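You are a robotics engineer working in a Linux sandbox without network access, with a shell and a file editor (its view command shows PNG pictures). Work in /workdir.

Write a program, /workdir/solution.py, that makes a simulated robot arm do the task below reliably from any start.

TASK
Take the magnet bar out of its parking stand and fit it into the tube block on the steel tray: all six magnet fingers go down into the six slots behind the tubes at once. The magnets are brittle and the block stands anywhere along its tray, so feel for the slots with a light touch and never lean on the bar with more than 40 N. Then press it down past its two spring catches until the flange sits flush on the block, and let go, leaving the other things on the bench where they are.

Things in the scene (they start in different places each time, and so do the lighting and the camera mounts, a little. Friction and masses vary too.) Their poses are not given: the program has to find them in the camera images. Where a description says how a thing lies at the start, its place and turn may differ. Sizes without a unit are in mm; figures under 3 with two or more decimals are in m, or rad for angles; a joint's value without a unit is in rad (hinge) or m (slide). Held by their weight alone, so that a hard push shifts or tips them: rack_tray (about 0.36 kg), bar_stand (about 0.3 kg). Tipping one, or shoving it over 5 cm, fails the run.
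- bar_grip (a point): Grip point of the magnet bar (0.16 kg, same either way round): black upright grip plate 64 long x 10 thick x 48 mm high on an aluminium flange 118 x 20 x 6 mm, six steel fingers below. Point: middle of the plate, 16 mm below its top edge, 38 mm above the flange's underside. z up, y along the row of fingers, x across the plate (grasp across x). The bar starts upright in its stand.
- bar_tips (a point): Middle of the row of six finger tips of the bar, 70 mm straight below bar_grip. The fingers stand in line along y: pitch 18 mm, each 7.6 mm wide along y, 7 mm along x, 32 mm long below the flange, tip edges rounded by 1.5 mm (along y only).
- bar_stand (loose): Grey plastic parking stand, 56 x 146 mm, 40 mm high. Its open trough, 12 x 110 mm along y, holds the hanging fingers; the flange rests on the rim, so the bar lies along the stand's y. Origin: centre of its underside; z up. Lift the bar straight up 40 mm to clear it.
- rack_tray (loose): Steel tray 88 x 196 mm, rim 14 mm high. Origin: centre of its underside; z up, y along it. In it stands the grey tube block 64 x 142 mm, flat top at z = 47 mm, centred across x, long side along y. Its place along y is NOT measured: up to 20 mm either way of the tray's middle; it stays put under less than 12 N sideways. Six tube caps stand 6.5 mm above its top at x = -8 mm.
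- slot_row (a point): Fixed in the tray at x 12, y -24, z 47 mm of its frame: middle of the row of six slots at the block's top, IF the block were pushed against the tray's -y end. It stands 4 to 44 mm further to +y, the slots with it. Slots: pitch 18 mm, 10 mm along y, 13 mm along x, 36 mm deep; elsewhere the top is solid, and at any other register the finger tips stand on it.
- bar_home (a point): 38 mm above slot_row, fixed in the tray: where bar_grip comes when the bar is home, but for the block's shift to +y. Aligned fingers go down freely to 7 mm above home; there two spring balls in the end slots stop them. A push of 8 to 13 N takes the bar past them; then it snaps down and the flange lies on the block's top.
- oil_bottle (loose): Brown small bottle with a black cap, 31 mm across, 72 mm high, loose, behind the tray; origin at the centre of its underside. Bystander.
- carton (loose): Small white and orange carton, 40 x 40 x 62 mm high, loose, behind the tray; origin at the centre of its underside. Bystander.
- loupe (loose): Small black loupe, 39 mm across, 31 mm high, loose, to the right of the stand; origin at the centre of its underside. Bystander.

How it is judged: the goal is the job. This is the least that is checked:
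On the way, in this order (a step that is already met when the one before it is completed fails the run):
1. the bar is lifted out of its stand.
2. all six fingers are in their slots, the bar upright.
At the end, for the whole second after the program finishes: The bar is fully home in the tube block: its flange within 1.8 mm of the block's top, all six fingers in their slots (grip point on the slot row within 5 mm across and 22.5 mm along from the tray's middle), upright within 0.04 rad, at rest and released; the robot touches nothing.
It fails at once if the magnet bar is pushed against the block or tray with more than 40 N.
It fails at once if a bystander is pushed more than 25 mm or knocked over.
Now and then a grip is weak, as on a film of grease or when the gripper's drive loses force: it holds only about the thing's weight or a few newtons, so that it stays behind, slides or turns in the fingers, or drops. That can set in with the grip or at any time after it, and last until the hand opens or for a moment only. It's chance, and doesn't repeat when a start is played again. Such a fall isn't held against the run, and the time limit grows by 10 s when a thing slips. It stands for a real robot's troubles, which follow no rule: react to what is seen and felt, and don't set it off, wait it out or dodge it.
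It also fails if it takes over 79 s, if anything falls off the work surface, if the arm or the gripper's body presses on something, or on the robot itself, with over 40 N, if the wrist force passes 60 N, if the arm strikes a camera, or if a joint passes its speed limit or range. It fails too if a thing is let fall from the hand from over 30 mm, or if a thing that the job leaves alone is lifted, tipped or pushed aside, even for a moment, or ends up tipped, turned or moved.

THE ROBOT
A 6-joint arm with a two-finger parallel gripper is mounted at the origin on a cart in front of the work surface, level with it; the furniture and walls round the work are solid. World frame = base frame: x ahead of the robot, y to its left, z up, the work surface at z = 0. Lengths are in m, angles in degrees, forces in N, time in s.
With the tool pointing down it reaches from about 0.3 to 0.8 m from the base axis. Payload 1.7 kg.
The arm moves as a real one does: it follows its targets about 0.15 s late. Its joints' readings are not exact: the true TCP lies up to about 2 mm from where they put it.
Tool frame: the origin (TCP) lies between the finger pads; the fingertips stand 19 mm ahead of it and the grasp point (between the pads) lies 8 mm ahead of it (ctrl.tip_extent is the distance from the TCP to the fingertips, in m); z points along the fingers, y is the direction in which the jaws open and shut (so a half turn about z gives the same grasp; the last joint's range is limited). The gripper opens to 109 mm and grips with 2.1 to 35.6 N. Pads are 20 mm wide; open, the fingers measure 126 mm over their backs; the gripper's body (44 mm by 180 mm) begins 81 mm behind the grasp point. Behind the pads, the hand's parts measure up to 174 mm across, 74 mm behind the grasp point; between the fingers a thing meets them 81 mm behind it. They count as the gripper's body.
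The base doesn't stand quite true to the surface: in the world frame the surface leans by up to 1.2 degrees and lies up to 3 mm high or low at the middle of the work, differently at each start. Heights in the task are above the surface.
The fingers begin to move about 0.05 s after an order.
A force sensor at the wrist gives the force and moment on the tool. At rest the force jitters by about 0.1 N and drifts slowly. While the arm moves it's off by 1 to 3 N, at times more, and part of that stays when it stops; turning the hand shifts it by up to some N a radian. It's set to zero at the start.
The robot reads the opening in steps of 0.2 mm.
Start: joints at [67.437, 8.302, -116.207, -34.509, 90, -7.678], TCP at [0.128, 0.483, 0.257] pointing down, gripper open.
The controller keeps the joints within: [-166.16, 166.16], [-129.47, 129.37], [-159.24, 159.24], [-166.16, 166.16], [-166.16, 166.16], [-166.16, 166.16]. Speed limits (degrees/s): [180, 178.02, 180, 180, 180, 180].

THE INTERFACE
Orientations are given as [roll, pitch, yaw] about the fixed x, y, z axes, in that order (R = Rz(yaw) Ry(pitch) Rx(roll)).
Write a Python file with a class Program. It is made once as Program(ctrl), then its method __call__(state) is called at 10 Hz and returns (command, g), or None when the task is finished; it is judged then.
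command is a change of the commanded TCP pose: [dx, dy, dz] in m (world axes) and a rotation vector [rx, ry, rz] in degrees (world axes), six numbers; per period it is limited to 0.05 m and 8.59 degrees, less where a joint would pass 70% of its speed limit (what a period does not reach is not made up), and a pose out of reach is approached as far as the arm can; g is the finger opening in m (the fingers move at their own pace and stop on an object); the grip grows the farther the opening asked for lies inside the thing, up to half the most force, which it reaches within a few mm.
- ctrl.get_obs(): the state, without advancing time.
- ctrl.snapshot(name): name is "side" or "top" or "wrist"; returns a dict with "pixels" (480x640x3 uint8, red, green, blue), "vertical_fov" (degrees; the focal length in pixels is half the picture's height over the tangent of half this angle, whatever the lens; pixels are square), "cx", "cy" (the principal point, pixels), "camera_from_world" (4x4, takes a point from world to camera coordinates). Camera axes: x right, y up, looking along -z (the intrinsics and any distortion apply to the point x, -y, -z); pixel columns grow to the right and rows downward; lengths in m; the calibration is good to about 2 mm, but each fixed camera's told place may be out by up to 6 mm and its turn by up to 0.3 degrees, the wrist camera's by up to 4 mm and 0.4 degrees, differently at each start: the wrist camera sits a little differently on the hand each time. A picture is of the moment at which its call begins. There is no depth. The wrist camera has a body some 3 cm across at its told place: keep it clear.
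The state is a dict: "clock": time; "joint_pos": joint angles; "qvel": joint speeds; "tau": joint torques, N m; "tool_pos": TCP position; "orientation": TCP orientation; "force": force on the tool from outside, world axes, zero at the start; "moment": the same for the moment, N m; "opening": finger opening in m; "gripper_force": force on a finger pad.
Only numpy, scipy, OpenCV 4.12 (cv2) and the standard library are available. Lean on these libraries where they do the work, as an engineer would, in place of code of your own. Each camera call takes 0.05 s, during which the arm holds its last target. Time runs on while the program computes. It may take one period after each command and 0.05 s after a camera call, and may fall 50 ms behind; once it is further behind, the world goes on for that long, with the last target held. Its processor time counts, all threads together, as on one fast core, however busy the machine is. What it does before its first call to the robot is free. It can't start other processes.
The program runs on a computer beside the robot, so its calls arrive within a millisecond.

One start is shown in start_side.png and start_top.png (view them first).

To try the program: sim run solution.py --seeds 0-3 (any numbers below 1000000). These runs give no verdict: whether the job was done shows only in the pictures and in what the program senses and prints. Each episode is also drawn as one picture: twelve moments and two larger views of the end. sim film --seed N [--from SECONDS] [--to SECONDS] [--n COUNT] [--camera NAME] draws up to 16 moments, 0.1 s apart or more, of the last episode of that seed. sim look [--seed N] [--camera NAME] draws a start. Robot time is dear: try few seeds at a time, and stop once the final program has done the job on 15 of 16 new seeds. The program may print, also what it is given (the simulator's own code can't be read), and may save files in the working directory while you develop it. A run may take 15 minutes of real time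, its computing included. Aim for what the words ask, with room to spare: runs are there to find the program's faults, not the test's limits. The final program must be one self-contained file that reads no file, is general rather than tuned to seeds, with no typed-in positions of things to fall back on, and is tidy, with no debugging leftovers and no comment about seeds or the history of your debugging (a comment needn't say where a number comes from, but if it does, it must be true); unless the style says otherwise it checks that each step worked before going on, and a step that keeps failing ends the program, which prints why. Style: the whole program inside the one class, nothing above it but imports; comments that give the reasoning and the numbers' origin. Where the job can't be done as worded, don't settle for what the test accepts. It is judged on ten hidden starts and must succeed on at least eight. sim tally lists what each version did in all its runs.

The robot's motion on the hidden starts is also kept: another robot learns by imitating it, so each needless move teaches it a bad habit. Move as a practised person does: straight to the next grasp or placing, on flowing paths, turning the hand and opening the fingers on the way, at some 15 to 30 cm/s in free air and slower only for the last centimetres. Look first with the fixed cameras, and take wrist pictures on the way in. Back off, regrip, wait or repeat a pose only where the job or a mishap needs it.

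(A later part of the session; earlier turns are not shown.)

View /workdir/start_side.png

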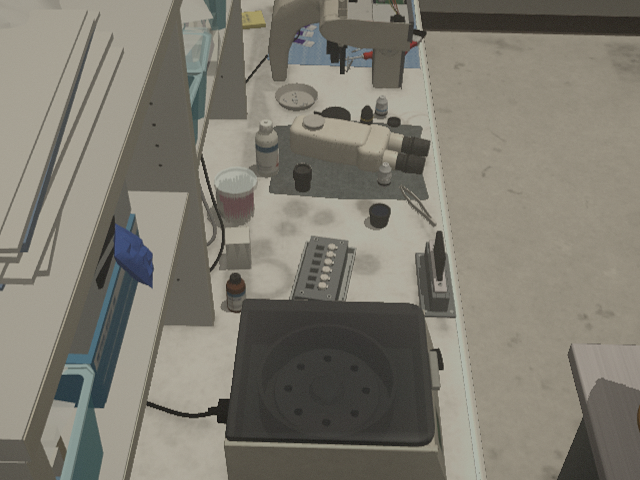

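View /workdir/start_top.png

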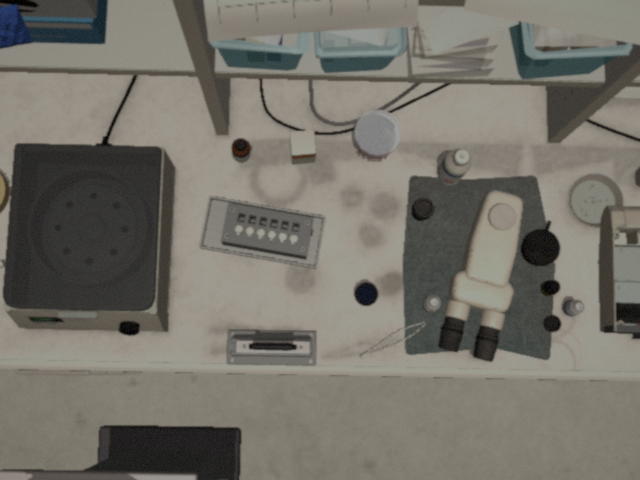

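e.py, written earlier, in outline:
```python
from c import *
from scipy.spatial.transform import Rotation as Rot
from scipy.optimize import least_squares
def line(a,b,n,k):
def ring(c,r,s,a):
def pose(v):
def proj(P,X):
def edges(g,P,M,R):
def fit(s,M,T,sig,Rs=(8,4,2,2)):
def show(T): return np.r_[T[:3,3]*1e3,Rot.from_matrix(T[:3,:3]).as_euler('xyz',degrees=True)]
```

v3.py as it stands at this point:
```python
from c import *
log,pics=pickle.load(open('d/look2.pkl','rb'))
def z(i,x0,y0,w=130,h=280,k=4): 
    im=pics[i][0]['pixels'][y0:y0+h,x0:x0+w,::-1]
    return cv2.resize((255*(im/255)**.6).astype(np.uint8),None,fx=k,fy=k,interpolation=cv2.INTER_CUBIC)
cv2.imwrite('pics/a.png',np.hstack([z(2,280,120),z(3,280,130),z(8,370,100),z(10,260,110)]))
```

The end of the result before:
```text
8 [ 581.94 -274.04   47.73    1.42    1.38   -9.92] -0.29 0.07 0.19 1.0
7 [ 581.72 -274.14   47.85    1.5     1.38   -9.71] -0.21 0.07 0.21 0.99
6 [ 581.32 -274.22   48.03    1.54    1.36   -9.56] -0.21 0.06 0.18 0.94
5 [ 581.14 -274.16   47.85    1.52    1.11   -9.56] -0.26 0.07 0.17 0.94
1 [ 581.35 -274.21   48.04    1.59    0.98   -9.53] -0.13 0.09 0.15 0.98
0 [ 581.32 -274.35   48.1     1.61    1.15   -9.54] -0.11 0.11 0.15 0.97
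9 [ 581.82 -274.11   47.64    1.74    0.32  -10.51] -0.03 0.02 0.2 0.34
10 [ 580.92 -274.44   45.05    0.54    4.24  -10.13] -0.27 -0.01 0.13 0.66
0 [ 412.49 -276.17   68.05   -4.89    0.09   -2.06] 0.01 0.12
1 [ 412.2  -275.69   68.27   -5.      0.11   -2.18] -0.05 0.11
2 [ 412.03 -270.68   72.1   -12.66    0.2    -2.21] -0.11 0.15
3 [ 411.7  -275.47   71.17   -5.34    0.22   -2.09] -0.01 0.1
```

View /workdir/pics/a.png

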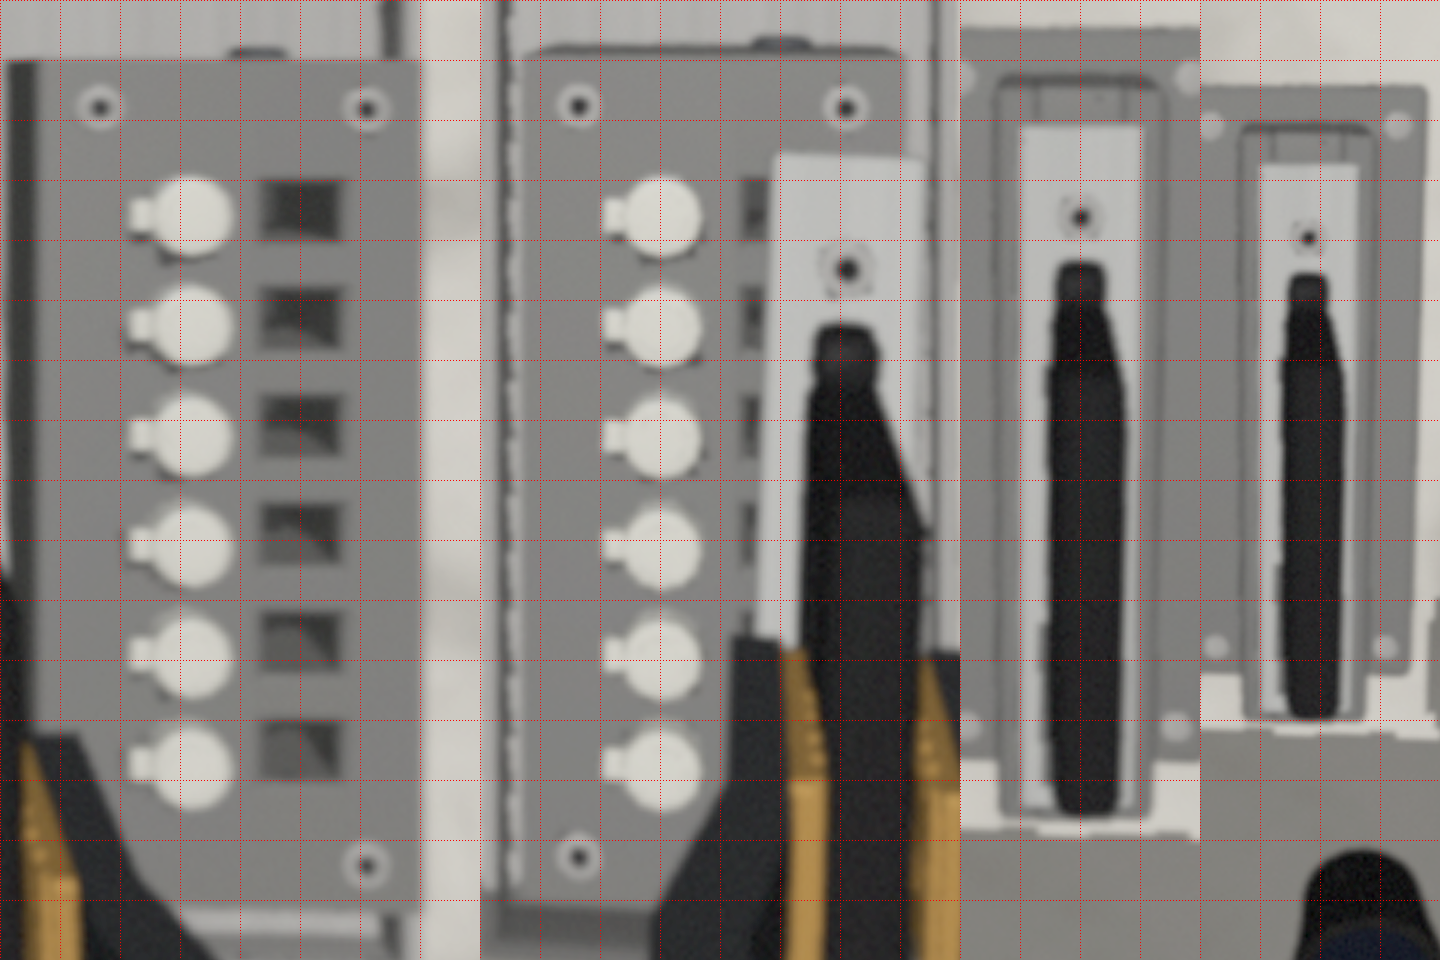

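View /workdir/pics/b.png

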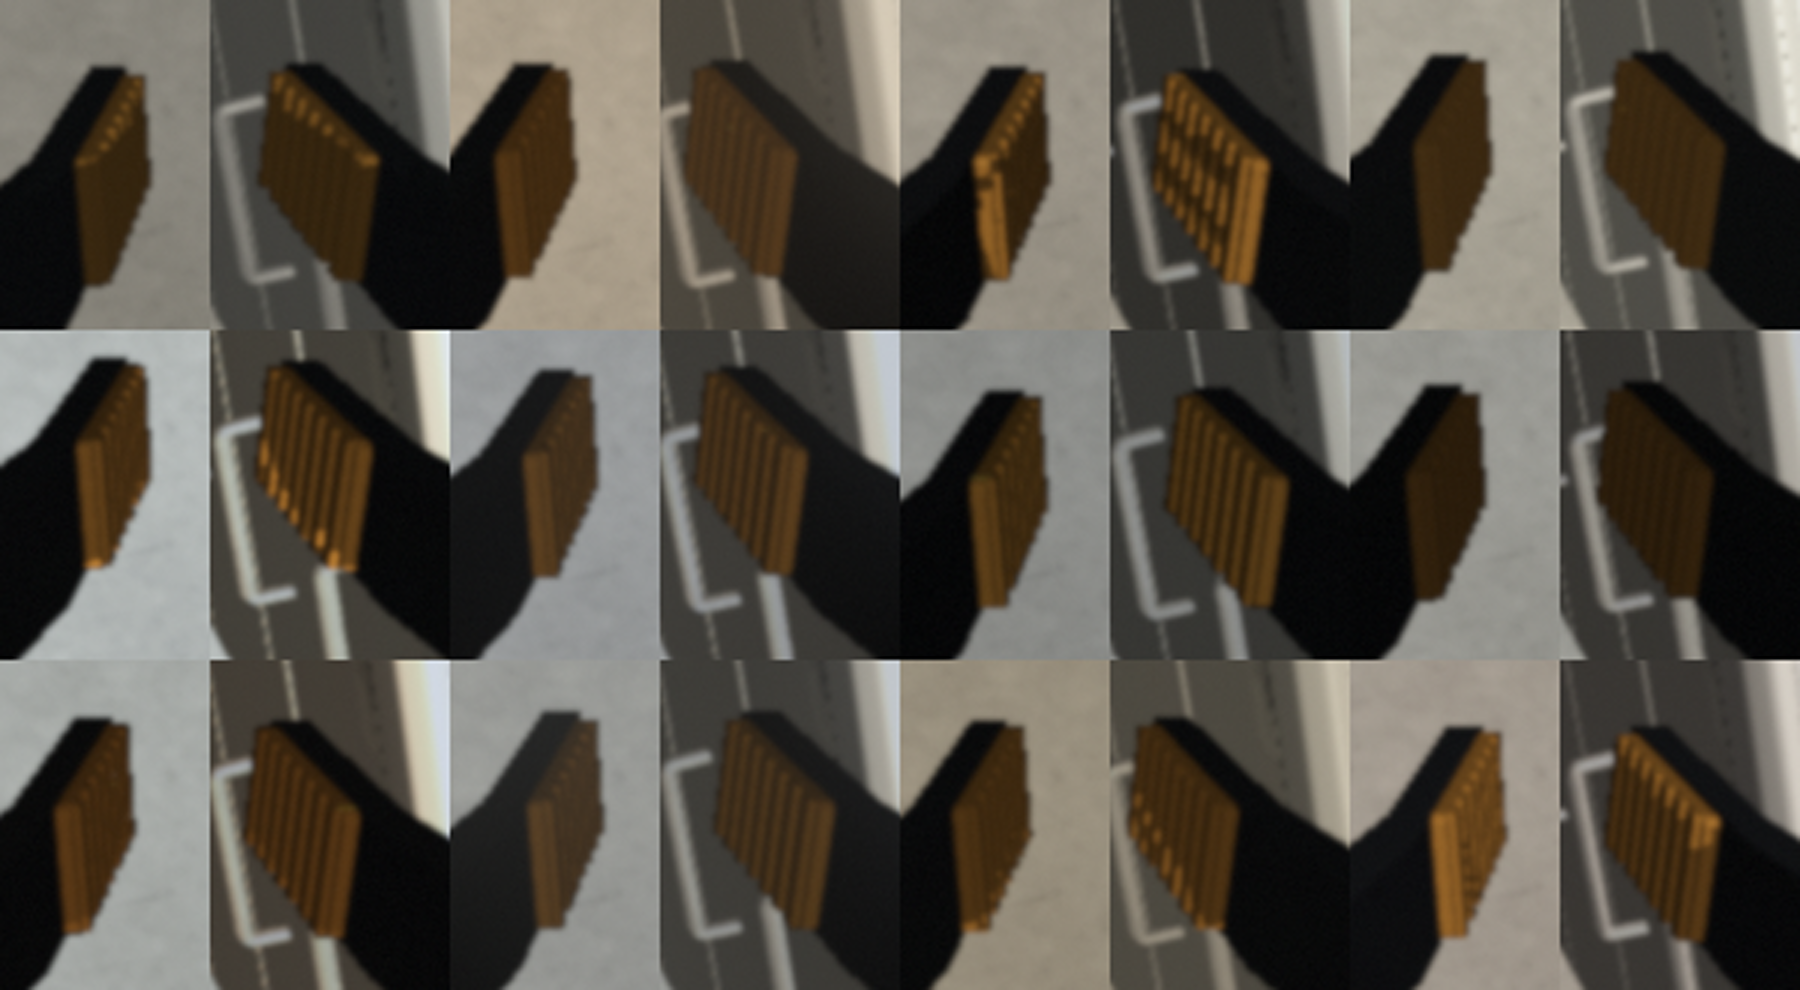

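```bash
cd /workdir; cat > ba.py <<'E'
from e import *
log,pics=pickle.load(open('d/look2.pkl','rb'))
def gray(s): return cv2.GaussianBlur(cv2.cvtColor(s['pixels'],cv2.COLOR_RGB2GRAY).astype(np.float32),(0,0),.6)
A8=np.arange(0,360,45.)
def block(k):
    L=[]
    for y in (np.arange(6)-2.5)*18:
        for s in (-1,1):
            L+=[line((s*(6.5+k[0]),y-4,0),(s*(6.5+k[0]),y+4,0),(s,0,0),3),line((-5,y+s*(5+k[0]),0),(5,y+s*(5+k[0]),0),(0,s,0),4)]
        L.append(ring((k[1],y,k[2]),k[3],-1,np.arange(-135,136,22.5)))
    for a in (-1,1):
        for b in (-1,1): L.append(ring((-12+a*k[4],b*k[5],k[6]),k[7],1,A8))
    return np.vstack(L)
def bar(k):
    w=10+k[0]
    return np.vstack([line((s*w,-10,-32),(s*w,57,-32),(-s,0,0),20) for s in (-1,1)]+[line((-9,59+k[0],-32),(9,59+k[0],-32),(0,-1,0),10),ring((0,k[1],k[2]),k[3],1,A8),line((-2,k[4],-32),(2,k[4],-32),(0,1,0),4),line((-3,k[5],k[6]),(3,k[5],k[6]),(0,-1,0),6)])
def ba(model,k,T,views,sig,ks,Rs):
    v=np.r_[np.zeros(6),k];v0=v.copy()
    for R in Rs:
        D=[(cam(pics[i][0]),*edges(gray(pics[i][0]),cam(pics[i][0])@T@pose(v),model(v[6:]),R)) for i in views]
        def f(v):
            M=model(v[6:])
            return np.hstack([np.sum((proj(P@T@pose(v),M[ok,:3])-q[ok])*n[ok],1) for P,q,n,ok,b in D]+[.2*(v-v0)/np.r_[sig,ks]])
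        v=least_squares(f,v,loss='soft_l1',f_scale=.3).x
    print(show(T@pose(v)),v[6:],np.median(abs(f(v))))
ba(block,[0,-20,6.5,6.3,22,62,2.5,1.4],pose([581.5,-274.1,47.8,1.5,1.3,-9.7]),(0,1,5,6,7,8),[9,9,9,2,2,2],[1]*8,(2,2,1.5,1.5))
ba(bar,[0,44,-31,1.4,37,-32,15],pose([411.8,-276.5,79,0,0,-2.1]),(0,1,2,3),[9,9,5,.5,.5,2],[1,3,1,1,3,1,1],(7,4,2,2))
E
python3 ba.py
```

```text
[ 582.34 -274.75   46.15    0.74    0.11  -10.14] [  0.14 -20.11   7.36   6.35  22.14  62.54   2.61   1.38] 0.21285269875212354
[ 412.33 -276.62   72.91   -2.48    1.04   -1.88] [ -0.19  44.33 -30.11   1.4   37.21 -34.08  16.32] 0.3022985557020855
```

```bash
cd /workdir; cat > pad.py <<'E'
from e import *
out=[]
for f in sorted(glob.glob('d/s*.pkl')):
    d=pickle.load(open(f,'rb'));s=d['wrist'];st=d['st']
    H=np.eye(4);H[:3,:3]=Rot.from_euler('xyz',st['orientation'],degrees=True).as_matrix()@[[0,1,0],[1,0,0],[0,0,-1]];H[:3,3]=st['tool_pos']
    P=cam(s)@H; w=st['opening']*500+1.5
    X=np.array([[-w,0,-4.],[w,0,-4]]);q=[]
    for u,v in proj(P,X).astype(int):
        im=s['pixels'][v-55:v+55,u-40:u+40].astype(float);c=im[...,0]-im[...,2]
        m=c>.25*im.sum(2)+4
        m&=c>.5*np.percentile(c[m],35)
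        r,cc=np.nonzero(m);q.append((cc.mean()+u-40,r.mean()+v-55))
    o=least_squares(lambda o:(proj(P,X+o)-q).ravel(),np.zeros(3));out.append(o.x);print(o.x,o.fun,m.sum())
print(np.mean(out,0),np.min(out,0),np.max(out,0), np.linalg.inv(s['camera_from_world']@H)[:3,3]*1e3)
E
python3 pad.py
```

```text
[ 0.13 -1.68  3.29] [-0.   -0.64  0.    0.64] 1673
[-3.55 -1.61  3.65] [ 0.    1.52 -0.   -1.52] 1029
[-0.43 -2.45  2.15] [ 0.    0.67 -0.   -0.67] 1714
[-0.94  0.67  3.93] [-0.   -0.27  0.    0.27] 1668
[-0.07  2.97  0.87] [ 0.    0.44 -0.   -0.44] 1680
[-2.08  0.    2.17] [-0.   -4.83  0.    4.83] 1314
[0.14 0.23 5.38] [-0.   -0.35  0.    0.35] 1778
[-2.1   0.37  3.58] [-0.   -0.51  0.    0.52] 1622
[-2.32 -0.63  3.43] [ 0.    0.69 -0.   -0.69] 1687
[-0.45 -3.21  9.66] [-0.01 -9.27  0.01  9.28] 834
[-3.57 -1.98  0.38] [-0.   -0.36  0.    0.36] 1549
[ 0.3  -2.64  1.31] [ 0.    0.14 -0.   -0.14] 1649
[-1.25 -0.83  3.32] [-3.57 -3.21  0.38] [0.3  2.97 9.66] [-15.53  76.   142.68]
```

```bash
cd /workdir; python3 - <<'E'
s=open('pad.py').read()
s=s.replace("m=c>.25*im.sum(2)+4\n","c=cv2.GaussianBlur(c,(0,0),.8);m=c>.11*im.sum(2)+3\n").replace(".5*np.percentile(c[m],35)",".5*np.percentile(c[m],30);V.append(np.hstack([im[...,::-1],np.dstack([m*255]*3)]))").replace("out=[]","out=[];V=[]")
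s+="cv2.imwrite('pics/b.png',np.vstack([np.hstack(V[i:i+8]) for i in (0,8,16)]))\n"
open('pad.py','w').write(s)
E
python3 pad.py
```

View /workdir/pics/b.png

```text
[ 0.16 -1.93  2.85] [-0.   -0.61  0.    0.61] 1787
[-3.66 -1.56  2.46] [-0.   -0.39  0.    0.39] 1752
[-0.37 -2.73  1.79] [ 0.    0.76 -0.   -0.76] 1809
[-0.9   0.33  3.47] [-0.   -0.21  0.    0.21] 1786
[-0.11  2.65  0.63] [ 0.    0.36 -0.   -0.36] 1773
[-1.01  0.89 -0.76] [-0.   -0.6   0.    0.61] 1652
[ 0.18 -0.06  5.05] [-0.  -0.3  0.   0.3] 1853
[-2.09  0.06  3.17] [-0.   -0.43  0.    0.43] 1724
[-2.36 -0.99  3.12] [ 0.    0.63 -0.   -0.63] 1789
[ 0.57 -0.    3.37] [-0.  -0.5  0.   0.5] 1786
[-3.53 -2.46 -0.19] [-0.   -0.33  0.    0.33] 1671
[ 0.36 -2.91  0.89] [ 0.    0.06 -0.   -0.06] 1766
[-1.06 -0.73  2.15] [-3.66 -2.91 -0.76] [0.57 2.65 5.05] [-15.53  76.   142.68]
[ WARN:0@0.196] global loadsave.cpp:1063 imwrite_ Unsupported depth image for selected encoder is fallbacked to CV_8U.
```

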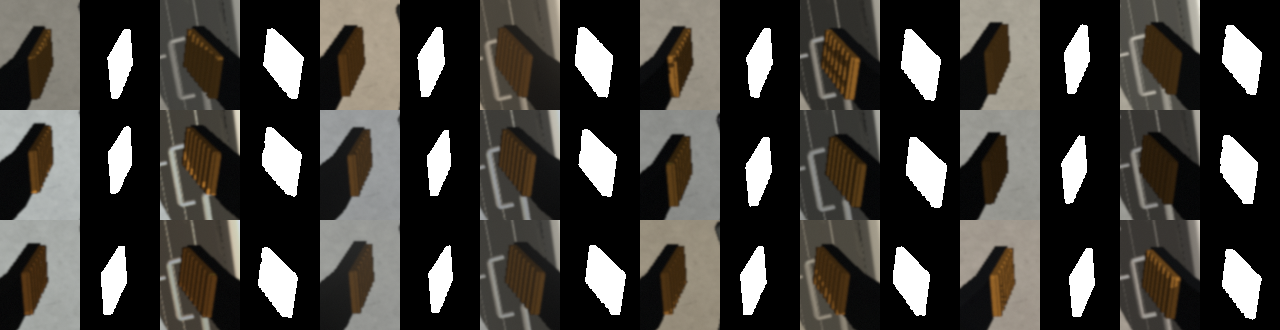

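```bash
cd /workdir; cat > solution.py <<'E'
import cv2
import numpy as np
from scipy.optimize import least_squares
from scipy.spatial.transform import Rotation


class Program:
    """Moves the magnet bar from its stand into the tube block.

    Lengths are in mm and angles in degrees, but at the robot's interface. A frame is a 4x4
    matrix; a pose is [x, y, z, rotation vector]. The hand frame lies at the TCP with the axes
    of a bar held upright: x across the jaws, y towards the wrist camera, z up the fingers.
    The block frame lies on the block's top in the middle of the slot row.
    """

    HAND_IN_TOOL = np.array([[0., 1, 0], [1, 0, 0], [0, 0, -1]])
    ROW = (np.arange(6) - 2.5) * 18
    GRASP_AHEAD = 8
    GRIP_IN_STAND = 78
    BLOCK_TOP = 47
    HOME = 38
    TIPS = 70
    OPEN = 44
    CLEAR = 18

    def __init__(self, ctrl):
        cv2.setNumThreads(1)
        self.ctrl = ctrl
        self.block_edges = self.block_model()
        self.bar_edges = self.bar_model()
        self.mount = np.eye(4)
        self.job = self.run()
        self.state = None

    def __call__(self, state):
        self.state = state
        try:
            return next(self.job, None)
        except RuntimeError as why:
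            print(f"Stopped: {why}")
            return None

    # geometry
    @staticmethod
    def frame(x=0., y=0., z=0., rx=0., ry=0., rz=0.):
        T = np.eye(4)
        T[:3, :3] = cv2.Rodrigues(np.radians([rx, ry, rz], dtype=float))[0]
        T[:3, 3] = x, y, z
        return T

    @staticmethod
    def pose(T):
        return np.r_[T[:3, 3], Rotation.from_matrix(T[:3, :3]).as_rotvec(degrees=True)]

    @staticmethod
    def yaw(T):
        return np.degrees(np.arctan2(-T[0, 1], T[1, 1]))

    @staticmethod
    def project(P, points):
        h = np.asarray(points, float) @ np.swapaxes(P[..., :3], -1, -2) + P[..., None, :, 3]
        return h[..., :2] / h[..., 2:]

    def hand(self):
        T = self.frame(*(1000 * self.state["tool_pos"]))
        T[:3, :3] = Rotation.from_euler("xyz", self.state["orientation"], degrees=True).as_matrix() @ self.HAND_IN_TOOL
        return T

    # motion
    def aim(self, goal, seconds, delay=0.):
        goal = np.array(goal, float)
        self.strokes.append((self.time + delay, seconds, goal - self.goal))
        self.goal = goal

    def shift(self, change, seconds, delay=0.):
        self.aim(self.goal + np.r_[change, np.zeros(6 - len(change))], seconds, delay)

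    def halt(self):
        self.strokes, self.goal = [], self.sent.copy()

    def left(self):
        return max([start + seconds - self.time for start, seconds, _ in self.strokes], default=0.)

    def tick(self):
        self.time += np.clip(self.state["clock"] - self.clock, 0.1, 0.15)
        self.clock = self.state["clock"]
        self.strokes = [s for s in self.strokes if s[0] + s[1] > self.time + 1e-6]
        target = self.goal.copy()
        for start, seconds, change in self.strokes:
            u = max(self.time - start, 0) / seconds
            target -= change * (1 - u * u * (3 - 2 * u))
        step = target - self.sent
        step /= max(1, np.linalg.norm(step[:3]) / 48, np.linalg.norm(step[3:]) / 8)
        turn = self.pose(self.frame(*(self.sent + step)) @ np.linalg.inv(self.frame(*self.sent)))[3:]
        self.sent = self.sent + step
        yield np.r_[step[:3] / 1000, turn], self.jaws / 1000

    def flow(self, until_left=0.):
        while self.left() > until_left + 1e-6:
            yield from self.tick()

    def wait(self, periods):
        for _ in range(periods):
            yield from self.tick()

    # vision
    def shoot(self, name):
        self.state = self.ctrl.get_obs()
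        shot = self.ctrl.snapshot(name)
        f = shot["pixels"].shape[0] / 2 / np.tan(np.radians(shot["vertical_fov"]) / 2)
        K = np.array([[f, 0, shot["cx"]], [0, f, shot["cy"]], [0, 0, 1]]) @ np.diag([1, -1, -1])
        P = K @ (shot["camera_from_world"][:3] * [1, 1, 1, 1000])
        gray = cv2.cvtColor(shot["pixels"], cv2.COLOR_RGB2GRAY).astype(np.float32)
        hand = self.hand()
        hidden = np.zeros(gray.shape, np.uint8)
        view = dict(rgb=shot["pixels"], gray=cv2.GaussianBlur(gray, (0, 0), 0.6), P=P, hand=hand, hidden=hidden)
        if name == "wrist":
            view["P"] = P @ hand @ self.mount @ np.linalg.inv(hand)
            w = 500 * self.state["opening"]
            for s in (-1, 1):
                self.hide(view, hand, [(s * x, y, -19) for x, y in ((w - 1, 12), (w + 13, 12), (w + 60, -50), (w + 3, -50), (w - 1, -10))])
            self.hide(view, hand, [(x, y, -19) for x in (-200, 200) for y in (-48, -130)])
        self.state = self.ctrl.get_obs()
        return view

    def hide(self, view, T, corners):
        outline = cv2.convexHull(self.project(view["P"] @ T, corners).astype(np.int32))
        cv2.fillConvexPoly(view["hidden"], outline, 1)

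    def calibrate_wrist(self):
        view = self.shoot("wrist")
        P = view["P"] @ view["hand"]
        w = 500 * self.state["opening"] + 1.5
        pads = [(-w, 0, -3), (w, 0, -3)]
        cast = np.median(view["rgb"][::8, ::8], axis=(0, 1))
        seen = []
        for u, v in self.project(P, pads).astype(int):
            patch = view["rgb"][v - 55:v + 55, u - 40:u + 40] / cast
            warmth = cv2.GaussianBlur(patch[..., 0] - patch[..., 2], (0, 0), 0.8)
            pad = warmth > 0.08 * patch.sum(axis=2) + 0.02
            if pad.sum() < 300:
                raise RuntimeError("the wrist camera does not show the finger pads")
            rows, cols = np.nonzero(pad & (warmth > np.percentile(warmth[pad], 30) / 2))
            seen.append((cols.mean() + u - 40, rows.mean() + v - 55))
        x = least_squares(lambda x: (self.project(P @ self.frame(*x[:3], rz=x[3]), pads) - seen).ravel(), np.zeros(4)).x
        self.mount = self.frame(*x[:3], rz=x[3])

    def match(self, view, patches, half_size, height, yaws):
        cell, n = 2., 280
        gx, gy = np.meshgrid(*(np.arange(-h, h + 1, cell) for h in half_size))
        template = np.full(gx.shape, 0.4, np.float32)
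        for x, y, size_x, size_y, shade in patches:
            cover = np.clip((size_x / 2 - abs(gx - x)) / cell + 0.5, 0, 1) * np.clip((size_y / 2 - abs(gy - y)) / cell + 0.5, 0, 1)
            template += cover * (shade - template)
        middle = np.linalg.solve(view["P"] @ self.frame(z=height)[:, [0, 1, 3]], [320, 240, 1])
        best = (-1, None)
        for yaw in yaws:
            corner = self.frame(*(middle[:2] / middle[2]), height, rz=yaw) @ self.frame(-cell * n / 2, -cell * n / 2)
            plan = cv2.warpPerspective(view["gray"], view["P"] @ corner[:, [0, 1, 3]] * [cell, cell, 1], (n, n),
                                       flags=cv2.WARP_INVERSE_MAP | cv2.INTER_LINEAR, borderMode=cv2.BORDER_REPLICATE)
            _, score, _, at = cv2.minMaxLoc(cv2.matchTemplate(plan, template, cv2.TM_CCOEFF_NORMED))
            if score > best[0]:
                best = score, corner @ self.frame(*(cell * np.array(at) + half_size))
        return best

    def survey(self):
        view = self.shoot("top")
        slots_and_caps = [p for y in self.ROW for p in ((12, y, 13, 10, 0.1), (-7, y, 11, 11, 0.8))]
        score, block = self.match(view, slots_and_caps, (26, 64), self.BLOCK_TOP, range(-45, 46, 3))
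        if score < 0.6:
            raise RuntimeError("the top camera does not show the tube block")
        self.block = block @ self.frame(12)
        score, bar = self.match(view, [(0, 0, 20, 118, 0.7), (0, 0, 12, 68, 0.05)], (14, 64), 60, range(-60, 61, 4))
        if score < 0.6:
            raise RuntimeError("the top camera does not show the bar in its stand")
        return bar @ self.frame(z=self.GRIP_IN_STAND - 60)

    @staticmethod
    def line(a, b, brighter, count, either=False):
        a, b = np.array(a, float), np.array(b, float)
        points = a + (np.arange(count)[:, None] + 0.5) / count * (b - a)
        return np.hstack([points, np.tile(np.r_[(b - a) / np.linalg.norm(b - a), brighter, either], (count, 1))])

    @staticmethod
    def ring(centre, radius, sign, angles):
        c, s = np.cos(np.radians(angles)), np.sin(np.radians(angles))
        out = np.c_[c, s, 0 * c]
        return np.c_[centre + radius * out, -s, c, 0 * c, sign * out, 0 * c]

    def block_model(self):
        parts = []
        for y in self.ROW:
            for s in (-1, 1):
                parts.append(self.line((s * 6.6, y - 4, 0), (s * 6.6, y + 4, 0), (s, 0, 0), 3))
                parts.append(self.line((-5, y + s * 5.1, 0), (5, y + s * 5.1, 0), (0, s, 0), 4))
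            parts.append(self.ring((-20, y, 6.5), 6.35, -1, np.arange(-135, 136, 22.5)))
        for x in (-34, 10):
            for y in (-62.5, 62.5):
                parts.append(self.ring((x, y, 2.5), 1.4, 1, np.arange(0, 360, 45)))
        return np.vstack(parts)

    def bar_model(self):
        return np.vstack([
            self.line((-10, 10, -32), (-10, 57, -32), (1, 0, 0), 14, True),
            self.line((10, 30, -32), (10, 57, -32), (-1, 0, 0), 8, True),
            self.line((-9, 59, -32), (9, 59, -32), (0, -1, 0), 8, True),
            self.ring((0, 44.3, -30.5), 1.4, 1, np.arange(0, 360, 45)),
            self.line((-2, 37.2, -32), (2, 37.2, -32), (0, 1, 0), 4),
            self.line((-3, -32, 15), (3, -32, 15), (0, -1, 0), 6),
            self.line((5, 32, -20), (5, 32, 10), (1, 0, 0), 8),
            self.line((-5, -26, 16), (-5, 26, 16), (-1, 0, 0), 10),
            self.line((5, -26, 16), (5, 26, 16), (1, 0, 0), 10)])

    def outline(self, view, T, edges):
        P = view["P"] @ T
        at = self.project(P, edges[:, :3])
        normal = (self.project(P, edges[:, :3] + edges[:, 3:6]) - at)[..., ::-1] * [1, -1]
        side = np.sum(normal * (self.project(P, edges[:, :3] + edges[:, 6:9]) - at), axis=-1)
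        normal *= (np.sign(side) / np.maximum(np.linalg.norm(normal, axis=-1), 1e-9))[..., None]
        shown = cv2.remap(view["hidden"], at.reshape(-1, len(edges), 2).astype(np.float32), None, cv2.INTER_NEAREST, borderValue=1) == 0
        return at, normal, shown.reshape(side.shape)

    def search(self, view, edges, T, steps):
        grid = np.stack(np.meshgrid(*steps), axis=-1).reshape(-1, 6)
        moves = np.tile(np.eye(4), (len(grid), 1, 1))
        moves[:, :3, :3] = Rotation.from_rotvec(grid[:, 3:], degrees=True).as_matrix()
        moves[:, :3, 3] = grid[:, :3]
        _, normal, _ = self.outline(view, T, edges)
        at = self.project(view["P"] @ T @ moves, edges[:, :3]).astype(np.float32)
        soft = cv2.GaussianBlur(view["gray"], (0, 0), 1.)
        soft[view["hidden"] > 0] = np.nan
        bright, dark = (cv2.remap(soft, at + np.float32(s * normal), None, cv2.INTER_LINEAR, borderValue=np.nan) for s in (1.5, -1.5))
        rise = np.nan_to_num(np.tanh((bright - dark) / 30))
        score = np.where(edges[:, 9] > 0, abs(rise) / 2, rise).sum(axis=1)
        return T @ moves[score.argmax()]

    def fit(self, view, edges, T, spread, prior=None):
        prior = T if prior is None else prior
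        x = self.pose(np.linalg.inv(prior) @ T)
        P, rows = view["P"] @ prior, np.arange(len(edges))
        for reach in (4, 2.5, 1.5):
            at, normal, shown = self.outline(view, prior @ self.frame(*x), edges)
            along = np.arange(-reach - 1, reach + 1.1, 0.5)
            profile = cv2.remap(view["gray"], np.float32(at[:, None] + along[:, None] * normal[:, None]), None, cv2.INTER_CUBIC)
            slope = profile[:, 2:] - profile[:, :-2]
            slope = np.where(edges[:, 9:] > 0, abs(slope), slope)
            i = slope[:, 1:-1].argmax(axis=1) + 1
            a, b, c = slope[rows, i - 1], slope[rows, i], slope[rows, i + 1]
            offset = along[i + 1] + 0.25 * (a - c) / np.minimum(a - 2 * b + c, -1e-6)
            found = shown & (b >= a) & (b >= c) & (b > 2.5)
            if found.sum() < 10:
                return T, 0.
            seen = at + offset[:, None] * normal

            def misses(x):
                return np.sum((self.project(P @ self.frame(*x), edges[found, :3]) - seen[found]) * normal[found], axis=1)

            for _ in range(2):
                weight = 1 / np.hypot(1, misses(x) / (reach / 4))
                x = least_squares(lambda x: np.r_[weight * misses(x), 0.6 * x / spread], x, method="lm", xtol=1e-3, ftol=1e-3).x
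        return prior @ self.frame(*x), np.sum(abs(misses(x)) < 0.8) / max(shown.sum(), len(edges) / 3)

    def see_block(self, view, span):
        guess = self.block
        if span:
            near = np.arange(-span, span + 1, 2.)
            guess = self.search(view, self.block_edges[::3], guess, (near, near, 0, 0, 0, (-2, 0, 2)))
        level = self.frame(*guess[:2, 3], self.BLOCK_TOP, rz=self.yaw(guess))
        block, quality = self.fit(view, self.block_edges, guess, (10, 10, 4, 0.7, 0.7, 5), level)
        self.note("block", block, quality)
        if quality > 0.6:
            self.block = block
        return quality > 0.6

    def see_bar(self, view, bar, span):
        near = np.arange(-span, span + 1, 1.5)
        guess = self.search(view, self.bar_edges, bar, (near, near, 0, 0, 0, (-3, 0, 3)))
        bar, quality = self.fit(view, self.bar_edges, guess, (10, 10, 1.5, 0.4, 0.4, 5))
        self.note("bar", bar, quality)
        return bar, quality

    def see_held(self, view):
        bar, quality = self.fit(view, self.bar_edges, view["hand"] @ self.held, (1, 3, 3, 1, 0.3, 0.5))
        self.note("held", np.linalg.inv(view["hand"]) @ bar, quality)
        self.hide(view, bar, [(x, y, -32) for x in (-12, 12) for y in (-61, 61)])
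        self.hide(view, bar, [(x, y, z) for x in (-6, 6) for y in (-33, 33) for z in (-32, 17)])
        return np.linalg.inv(view["hand"]) @ bar, quality

    def note(self, *a):
        pass

    def grasp_pose(self, bar):
        return np.r_[bar[:3, 3] + [0, 0, self.GRASP_AHEAD], 0, 0, self.yaw(bar)]

    def over_slots(self, tips_height):
        hand = self.block @ self.frame(z=tips_height + self.TIPS) @ np.linalg.inv(self.held)
        return self.pose(hand)

    def run(self):
        self.sent = self.goal = self.pose(self.hand())
        self.strokes, self.time, self.clock = [], 0., self.state["clock"]
        self.jaws = self.OPEN
        self.calibrate_wrist()
        bar = self.survey()
        way = self.grasp_pose(bar) - self.goal
        self.shift(way * [1, 0, 0, 1, 1, 1], 3.0)
        self.shift(way * [0, 1, 0, 0, 0, 0], 3.6)
        self.shift([0, 0, way[2] + 40], 1.8, 2.4)
        self.shift([0, 0, -40], 1.1, 3.8)
        yield from self.flow(1.4)
        view = self.shoot("wrist")
        first = bar
        bar, q = self.see_bar(view, bar, 18)
        self.block[:2, 3] += bar[:2, 3] - first[:2, 3]
        self.aim(self.grasp_pose(bar), 0.6)
        yield from self.flow(0.7)
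        bar, q = self.see_bar(self.shoot("wrist"), bar, 3)
        self.aim(self.grasp_pose(bar), 0.4)
        yield from self.flow()
        yield from self.wait(1)
        self.jaws = 0
        yield from self.wait(4)
        self.held = np.linalg.inv(self.hand()) @ bar
        self.note("expect", self.held, 0)
        self.held, q = self.see_held(self.shoot("wrist"))
        self.shift([0, 0, self.over_slots(self.CLEAR)[2] - self.goal[2]], 0.8)
        yield from self.flow(0.1)
        view = self.shoot("wrist")
        self.see_held(view)
        self.see_block(view, 12)
        self.aim(self.over_slots(self.CLEAR), 1.2)
        yield from self.flow(0.7)
        view = self.shoot("wrist")
        self.see_held(view)
        self.see_block(view, 6)
        self.aim(self.over_slots(self.CLEAR), 0.6)
        self.aim(self.over_slots(4), 0.7, 0.4)
        yield from self.flow()
        view = self.shoot("wrist")
        self.see_held(view)
        self.see_block(view, 0)
        yield from self.wait(2)
        zero = self.state["force"].copy()
        depth = 4
        for i in range(80):
            f = (self.state["force"] - zero)[2]
            self.note("at", np.linalg.inv(self.block) @ self.hand() @ self.held @ self.frame(z=-70), np.r_[depth, self.state["force"] - zero])
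            if f > (4 if depth > -15 else 18) or depth < -40:
                break
            depth -= 2.5 if -22 < depth < -8 else 0.8
            self.aim(self.over_slots(depth), 0.1)
            yield from self.tick()
        for i in range(4):
            yield from self.tick()
            self.note("at", np.linalg.inv(self.block) @ self.hand() @ self.held @ self.frame(z=-70), np.r_[depth, self.state["force"] - zero])
        view = self.shoot("wrist")
        self.see_held(view)
        self.see_block(view, 0)
        self.jaws = self.OPEN
        yield from self.wait(3)
        self.shift([0, 0, 60], 0.8)
        yield from self.flow()
        view = self.shoot("wrist")
        self.see_block(view, 0)
        bar, q = self.see_bar(view, self.block @ self.frame(z=38), 3)
        self.note("end", np.linalg.inv(self.block) @ bar, q)
E
cat > devtail.py <<'E'

import pickle, time, traceback
Base = Program
class Program(Base):
    def __init__(s, ctrl):
        super().__init__(ctrl); s.views=[]; s.log=[]; s.notes=[]
        np.set_printoptions(suppress=True,precision=2,linewidth=200)
    def note(s,name,T,q):
        s.notes.append((name,len(s.views)-1,T.copy(),q))
        print(f"{s.state['clock']:.2f} v{len(s.views)-1} {name}",s.pose(T),np.round(q,2))
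    def shoot(s,name):
        v=super().shoot(name); s.views.append(v); v['name']=name; v['st']=s.state; return v
    def __call__(s,st):
        try: r=super().__call__(st)
        except Exception: traceback.print_exc(); print(traceback.format_exc()); r=None
        s.log.append((st,s.sent.copy(),s.jaws))
        if r is None:
            n=f'd/r{time.time_ns()}.pkl'; print(n, 'mount',s.pose(s.mount))
            pickle.dump(dict(views=[{k:x for k,x in v.items() if k!='gray'} for v in s.views],log=s.log,notes=s.notes),open(n,'wb'))
        return r
E
cat solution.py devtail.py > dev.py; sim run dev.py --seeds 2-2
```

```text
seed 2: ran (15.49 s, 0.09 s of it while the program computed)
  peaks (forces smoothed over 0.04 s; joint_speed as a share of its limit): {'wrist_N': 17.19, 'joint_speed': 0.35}
  printed:
    3.74 v2 bar [ 411.39 -274.84   76.05   -0.06   -0.29   -1.8 ] 0.62
    4.39 v3 bar [ 411.27 -274.92   74.79   -0.1    -0.67   -1.89] 0.61
    5.59 v3 expect [-0.25 -0.16 -9.22 -0.17 -0.61 -0.02] 0
    5.64 v4 held [  0.11  -0.37 -12.39  -0.44  -0.58  -0.06] 0.67
    6.39 v5 held [  0.24  -0.42 -13.69  -0.65  -0.48  -0.05] 0.74
    6.39 v5 block [ 581.67 -270.32   47.04    0.88    0.44   -9.54] 0.86
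    6.94 v6 held [-0.23  0.38 -9.03 -0.32 -0.54 -0.15] 0.54
    6.94 v6 block [ 582.72 -270.96   46.08    1.09    0.92   -9.62] 0.96
    8.09 v7 held [  0.41  -0.5  -14.12  -0.72  -0.53   0.1 ] 0.72
    8.09 v7 block [ 582.17 -272.1    45.45    0.07   -0.18   -9.88] 1.0
    8.29 v7 at [1.54 1.28 6.61 1.   1.06 0.25] [4. 0. 0. 0.]
    8.39 v7 at [2.16 1.16 6.73 0.9  0.81 0.21] [ 3.2   0.65 -0.34  0.08]
    8.49 v7 at [1.11 1.1  4.68 0.51 0.32 0.09] [ 2.4   0.6  -0.91 -0.4 ]
    8.59 v7 at [-0.2   1.26  3.11  0.31  0.17  0.04] [ 1.6   0.03 -0.22 -0.83]
    8.69 v7 at [ 0.49  0.75  3.3   0.16 -0.04  0.01] [ 0.8   0.21 -0.45 -0.07]
    8.79 v7 at [ 0.52  0.61  2.46  0.13 -0.07  0.  ] [ 0.    0.36 -0.48  0.06]
    8.89 v7 at [ 0.3   0.63  1.33  0.13 -0.04 -0.  ] [-0.8   0.32 -0.17 -0.01]
    8.99 v7 at [ 0.21  0.62  0.38  0.12 -0.02 -0.  ] [-1.6   0.13 -0.14  0.07]
    9.09 v7 at [ 0.2   0.61 -0.43  0.12 -0.02  0.  ] [-2.4   0.19 -0.25 -0.06]
    9.19 v7 at [ 0.18  0.61 -1.23  0.12 -0.02  0.  ] [-3.2   0.34 -0.25 -0.26]
    9.29 v7 at [ 0.16  0.59 -2.04  0.12 -0.02  0.  ] [-4.    0.31 -0.37 -0.18]
    9.39 v7 at [ 0.14  0.59 -2.86  0.11 -0.02 -0.  ] [-4.8   0.17 -0.27  0.09]
    9.49 v7 at [ 0.15  0.58 -3.65  0.11 -0.02 -0.  ] [-5.6   0.1  -0.38 -0.03]
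    9.59 v7 at [ 0.13  0.58 -4.45  0.11 -0.02 -0.  ] [-6.4  -0.06 -0.52  0.08]
    9.69 v7 at [ 0.25  0.36 -5.1   0.08 -0.03 -0.  ] [-7.2   0.09 -0.97  0.62]
    9.79 v7 at [ 0.31  0.24 -5.76  0.05 -0.04 -0.  ] [-8.   -0.21 -1.63  0.58]
    9.89 v7 at [ 0.23  0.25 -6.66  0.06 -0.03 -0.  ] [-8.8  -0.17 -1.89  0.03]
    9.99 v7 at [ 0.24  0.25 -7.62  0.06 -0.03 -0.  ] [-11.3   -0.33  -1.85   0.52]
    10.09 v7 at [ 0.24  0.25 -9.43  0.06 -0.04 -0.  ] [-13.8    0.26  -1.96   0.35]
    10.19 v7 at [  0.08   0.29 -12.03   0.06  -0.01  -0.  ] [-16.3   -0.35  -2.25   0.13]
    10.29 v7 at [ -0.01   0.33 -14.67   0.07   0.01  -0.  ] [-18.8    0.06  -2.2   -0.01]
    10.39 v7 at [ -0.04   0.36 -17.2    0.08   0.02  -0.  ] [-21.3   -0.38  -1.6    0.35]
    10.49 v7 at [ -0.04   0.37 -19.65   0.08   0.02  -0.  ] [-23.8   -0.4   -1.57  -0.03]
    10.59 v7 at [ -0.13   0.41 -22.09   0.09   0.03  -0.  ] [-24.6   -0.12  -1.6    0.04]
    10.69 v7 at [ -0.13   0.42 -23.56   0.09   0.03  -0.  ] [-25.4    0.39  -1.05   0.28]
    10.79 v7 at [  0.06   0.44 -24.26   0.1   -0.    -0.  ] [-26.2   -0.05  -1.65   0.24]
    10.89 v7 at [  0.18   0.45 -24.9    0.1   -0.03  -0.  ] [-27.    -0.09  -1.71   0.45]
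    10.99 v7 at [  0.19   0.47 -25.7    0.1   -0.03  -0.  ] [-27.8    0.25  -1.88   0.18]
    11.09 v7 at [  0.15   0.48 -26.57   0.11  -0.02  -0.  ] [-28.6   -0.09  -1.67   0.34]
    11.19 v7 at [  0.15   0.48 -27.4    0.11  -0.02  -0.  ] [-29.4   -0.05  -1.69   0.49]
    11.29 v7 at [  0.11   0.51 -28.25   0.11  -0.01  -0.  ] [-30.2  -0.2  -1.4   0.6]
    11.39 v7 at [  0.34   0.41 -28.8    0.1   -0.05  -0.  ] [-31.    -0.76  -2.05   2.14]
    11.49 v7 at [  0.69   0.26 -29.17   0.07  -0.11  -0.  ] [-31.8   -0.86  -2.41   3.73]
    11.59 v7 at [  1.06   0.05 -29.52   0.04  -0.18  -0.  ] [-32.6   -0.74  -3.21   4.92]
    11.69 v7 at [  1.16   0.02 -30.25   0.04  -0.18  -0.03] [-33.4   -0.25  -3.24   4.91]
    11.79 v7 at [  0.91   0.17 -31.42   0.06  -0.13  -0.03] [-34.2    0.82  -2.52   4.49]
    11.89 v7 at [ -0.27   0.57 -33.44   0.13   0.05  -0.03] [-35.     0.4   -3.16   0.3 ]
    11.99 v7 at [ -1.69   1.29 -35.83   0.24   0.27  -0.03] [-35.8   -0.43  -0.04   1.61]
    12.09 v7 at [ -0.95   1.33 -35.91   0.2    0.14  -0.01] [-36.6   -1.24  -0.13   1.79]
    12.19 v7 at [ -0.39   1.26 -35.94   0.17   0.05   0.  ] [-37.4   -1.17   0.9    3.66]
    12.29 v7 at [  0.2    1.2  -36.05   0.15  -0.05   0.01] [-38.2   -1.32   2.28   6.43]
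    12.39 v7 at [  0.75   1.25 -36.22   0.15  -0.15   0.02] [-39.    -1.88   3.51  10.12]
    12.49 v7 at [  1.35   1.15 -36.3    0.11  -0.26   0.03] [-39.8   -2.2    3.58  12.49]
    12.59 v7 at [  1.94   1.01 -36.36   0.08  -0.36   0.03] [-40.6   -2.83   4.01  15.12]
    12.69 v7 at [  2.47   0.87 -36.38   0.05  -0.46   0.04] [-40.6   -3.26   4.27  17.97]
    12.79 v7 at [  2.67   0.83 -36.4    0.03  -0.5    0.04] [-40.6   -3.32   4.5   18.15]
    12.89 v7 at [  2.72   0.83 -36.39   0.03  -0.51   0.04] [-40.6   -3.31   4.58  18.14]
    12.99 v7 at [  2.74   0.79 -36.38   0.03  -0.51   0.04] [-40.6   -3.28   4.38  18.13]
    13.04 v8 held [  0.4   -0.64 -14.23  -0.78  -0.49   0.05] 0.72
    13.04 v8 block [ 581.79 -270.03   45.39    0.12   -0.17   -9.49] 0.88
    14.19 v9 block [ 582.16 -270.07   45.34    0.36   -0.05   -9.44] 0.54
    14.19 v9 bar [ 584.39 -270.63   82.56    0.09   -0.44   -9.73] 0.47
    14.19 v9 end [ 2.77 -0.07 37.16 -0.01 -0.26 -0.23] 0.47
    d/r1799213396716268369.pkl mount [-0.34 -2.64  0.93  0.    0.   -0.4 ]
seed 2 drawn, picture: /workdir/pics/film_14_2.png
1 run
```

View /workdir/pics/film_14_2.png

```bash
cd /workdir; cat > ov.py <<'E'
import sys,pickle,glob,cv2,numpy as np
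from solution import Program
np.set_printoptions(suppress=True,precision=2,linewidth=200)
p=Program(None)
def load(f):
    d=pickle.load(open(f,'rb'))
    for v in d['views']: v['gray']=cv2.GaussianBlur(cv2.cvtColor(v['rgb'],cv2.COLOR_RGB2GRAY).astype(np.float32),(0,0),.6)
    return d
def draw(v,items,box=(290,130,410,420),k=4):
    x0,y0,x1,y1=box
    im=cv2.resize((255*(v['rgb'][y0:y1,x0:x1,::-1]/255)**.6).astype(np.uint8),None,fx=k,fy=k,interpolation=cv2.INTER_CUBIC)
    for T,E in items:
        for u in p.project(v['P']@T,E[:,:3]): cv2.circle(im,tuple(np.round((u-[x0,y0]+.5)*k-.5).astype(int)),1,(0,0,255),-1)
    return im
if __name__=='__main__':
    d=load(sorted(glob.glob('d/r*.pkl'))[int(sys.argv[1])]);o=[]
    for i in map(int,sys.argv[2:]):
        v=d['views'][i]
        o.append(draw(v,[(v['hand']@T if n=='held' else T,p.block_edges if n=='block' else p.bar_edges) for n,j,T,q in d['notes'] if j==i and n in('bar','held','block')]))
    cv2.imwrite('pics/a.png',np.hstack(o))
E
python3 ov.py -1 3 4 7 9
```

View /workdir/pics/a.png

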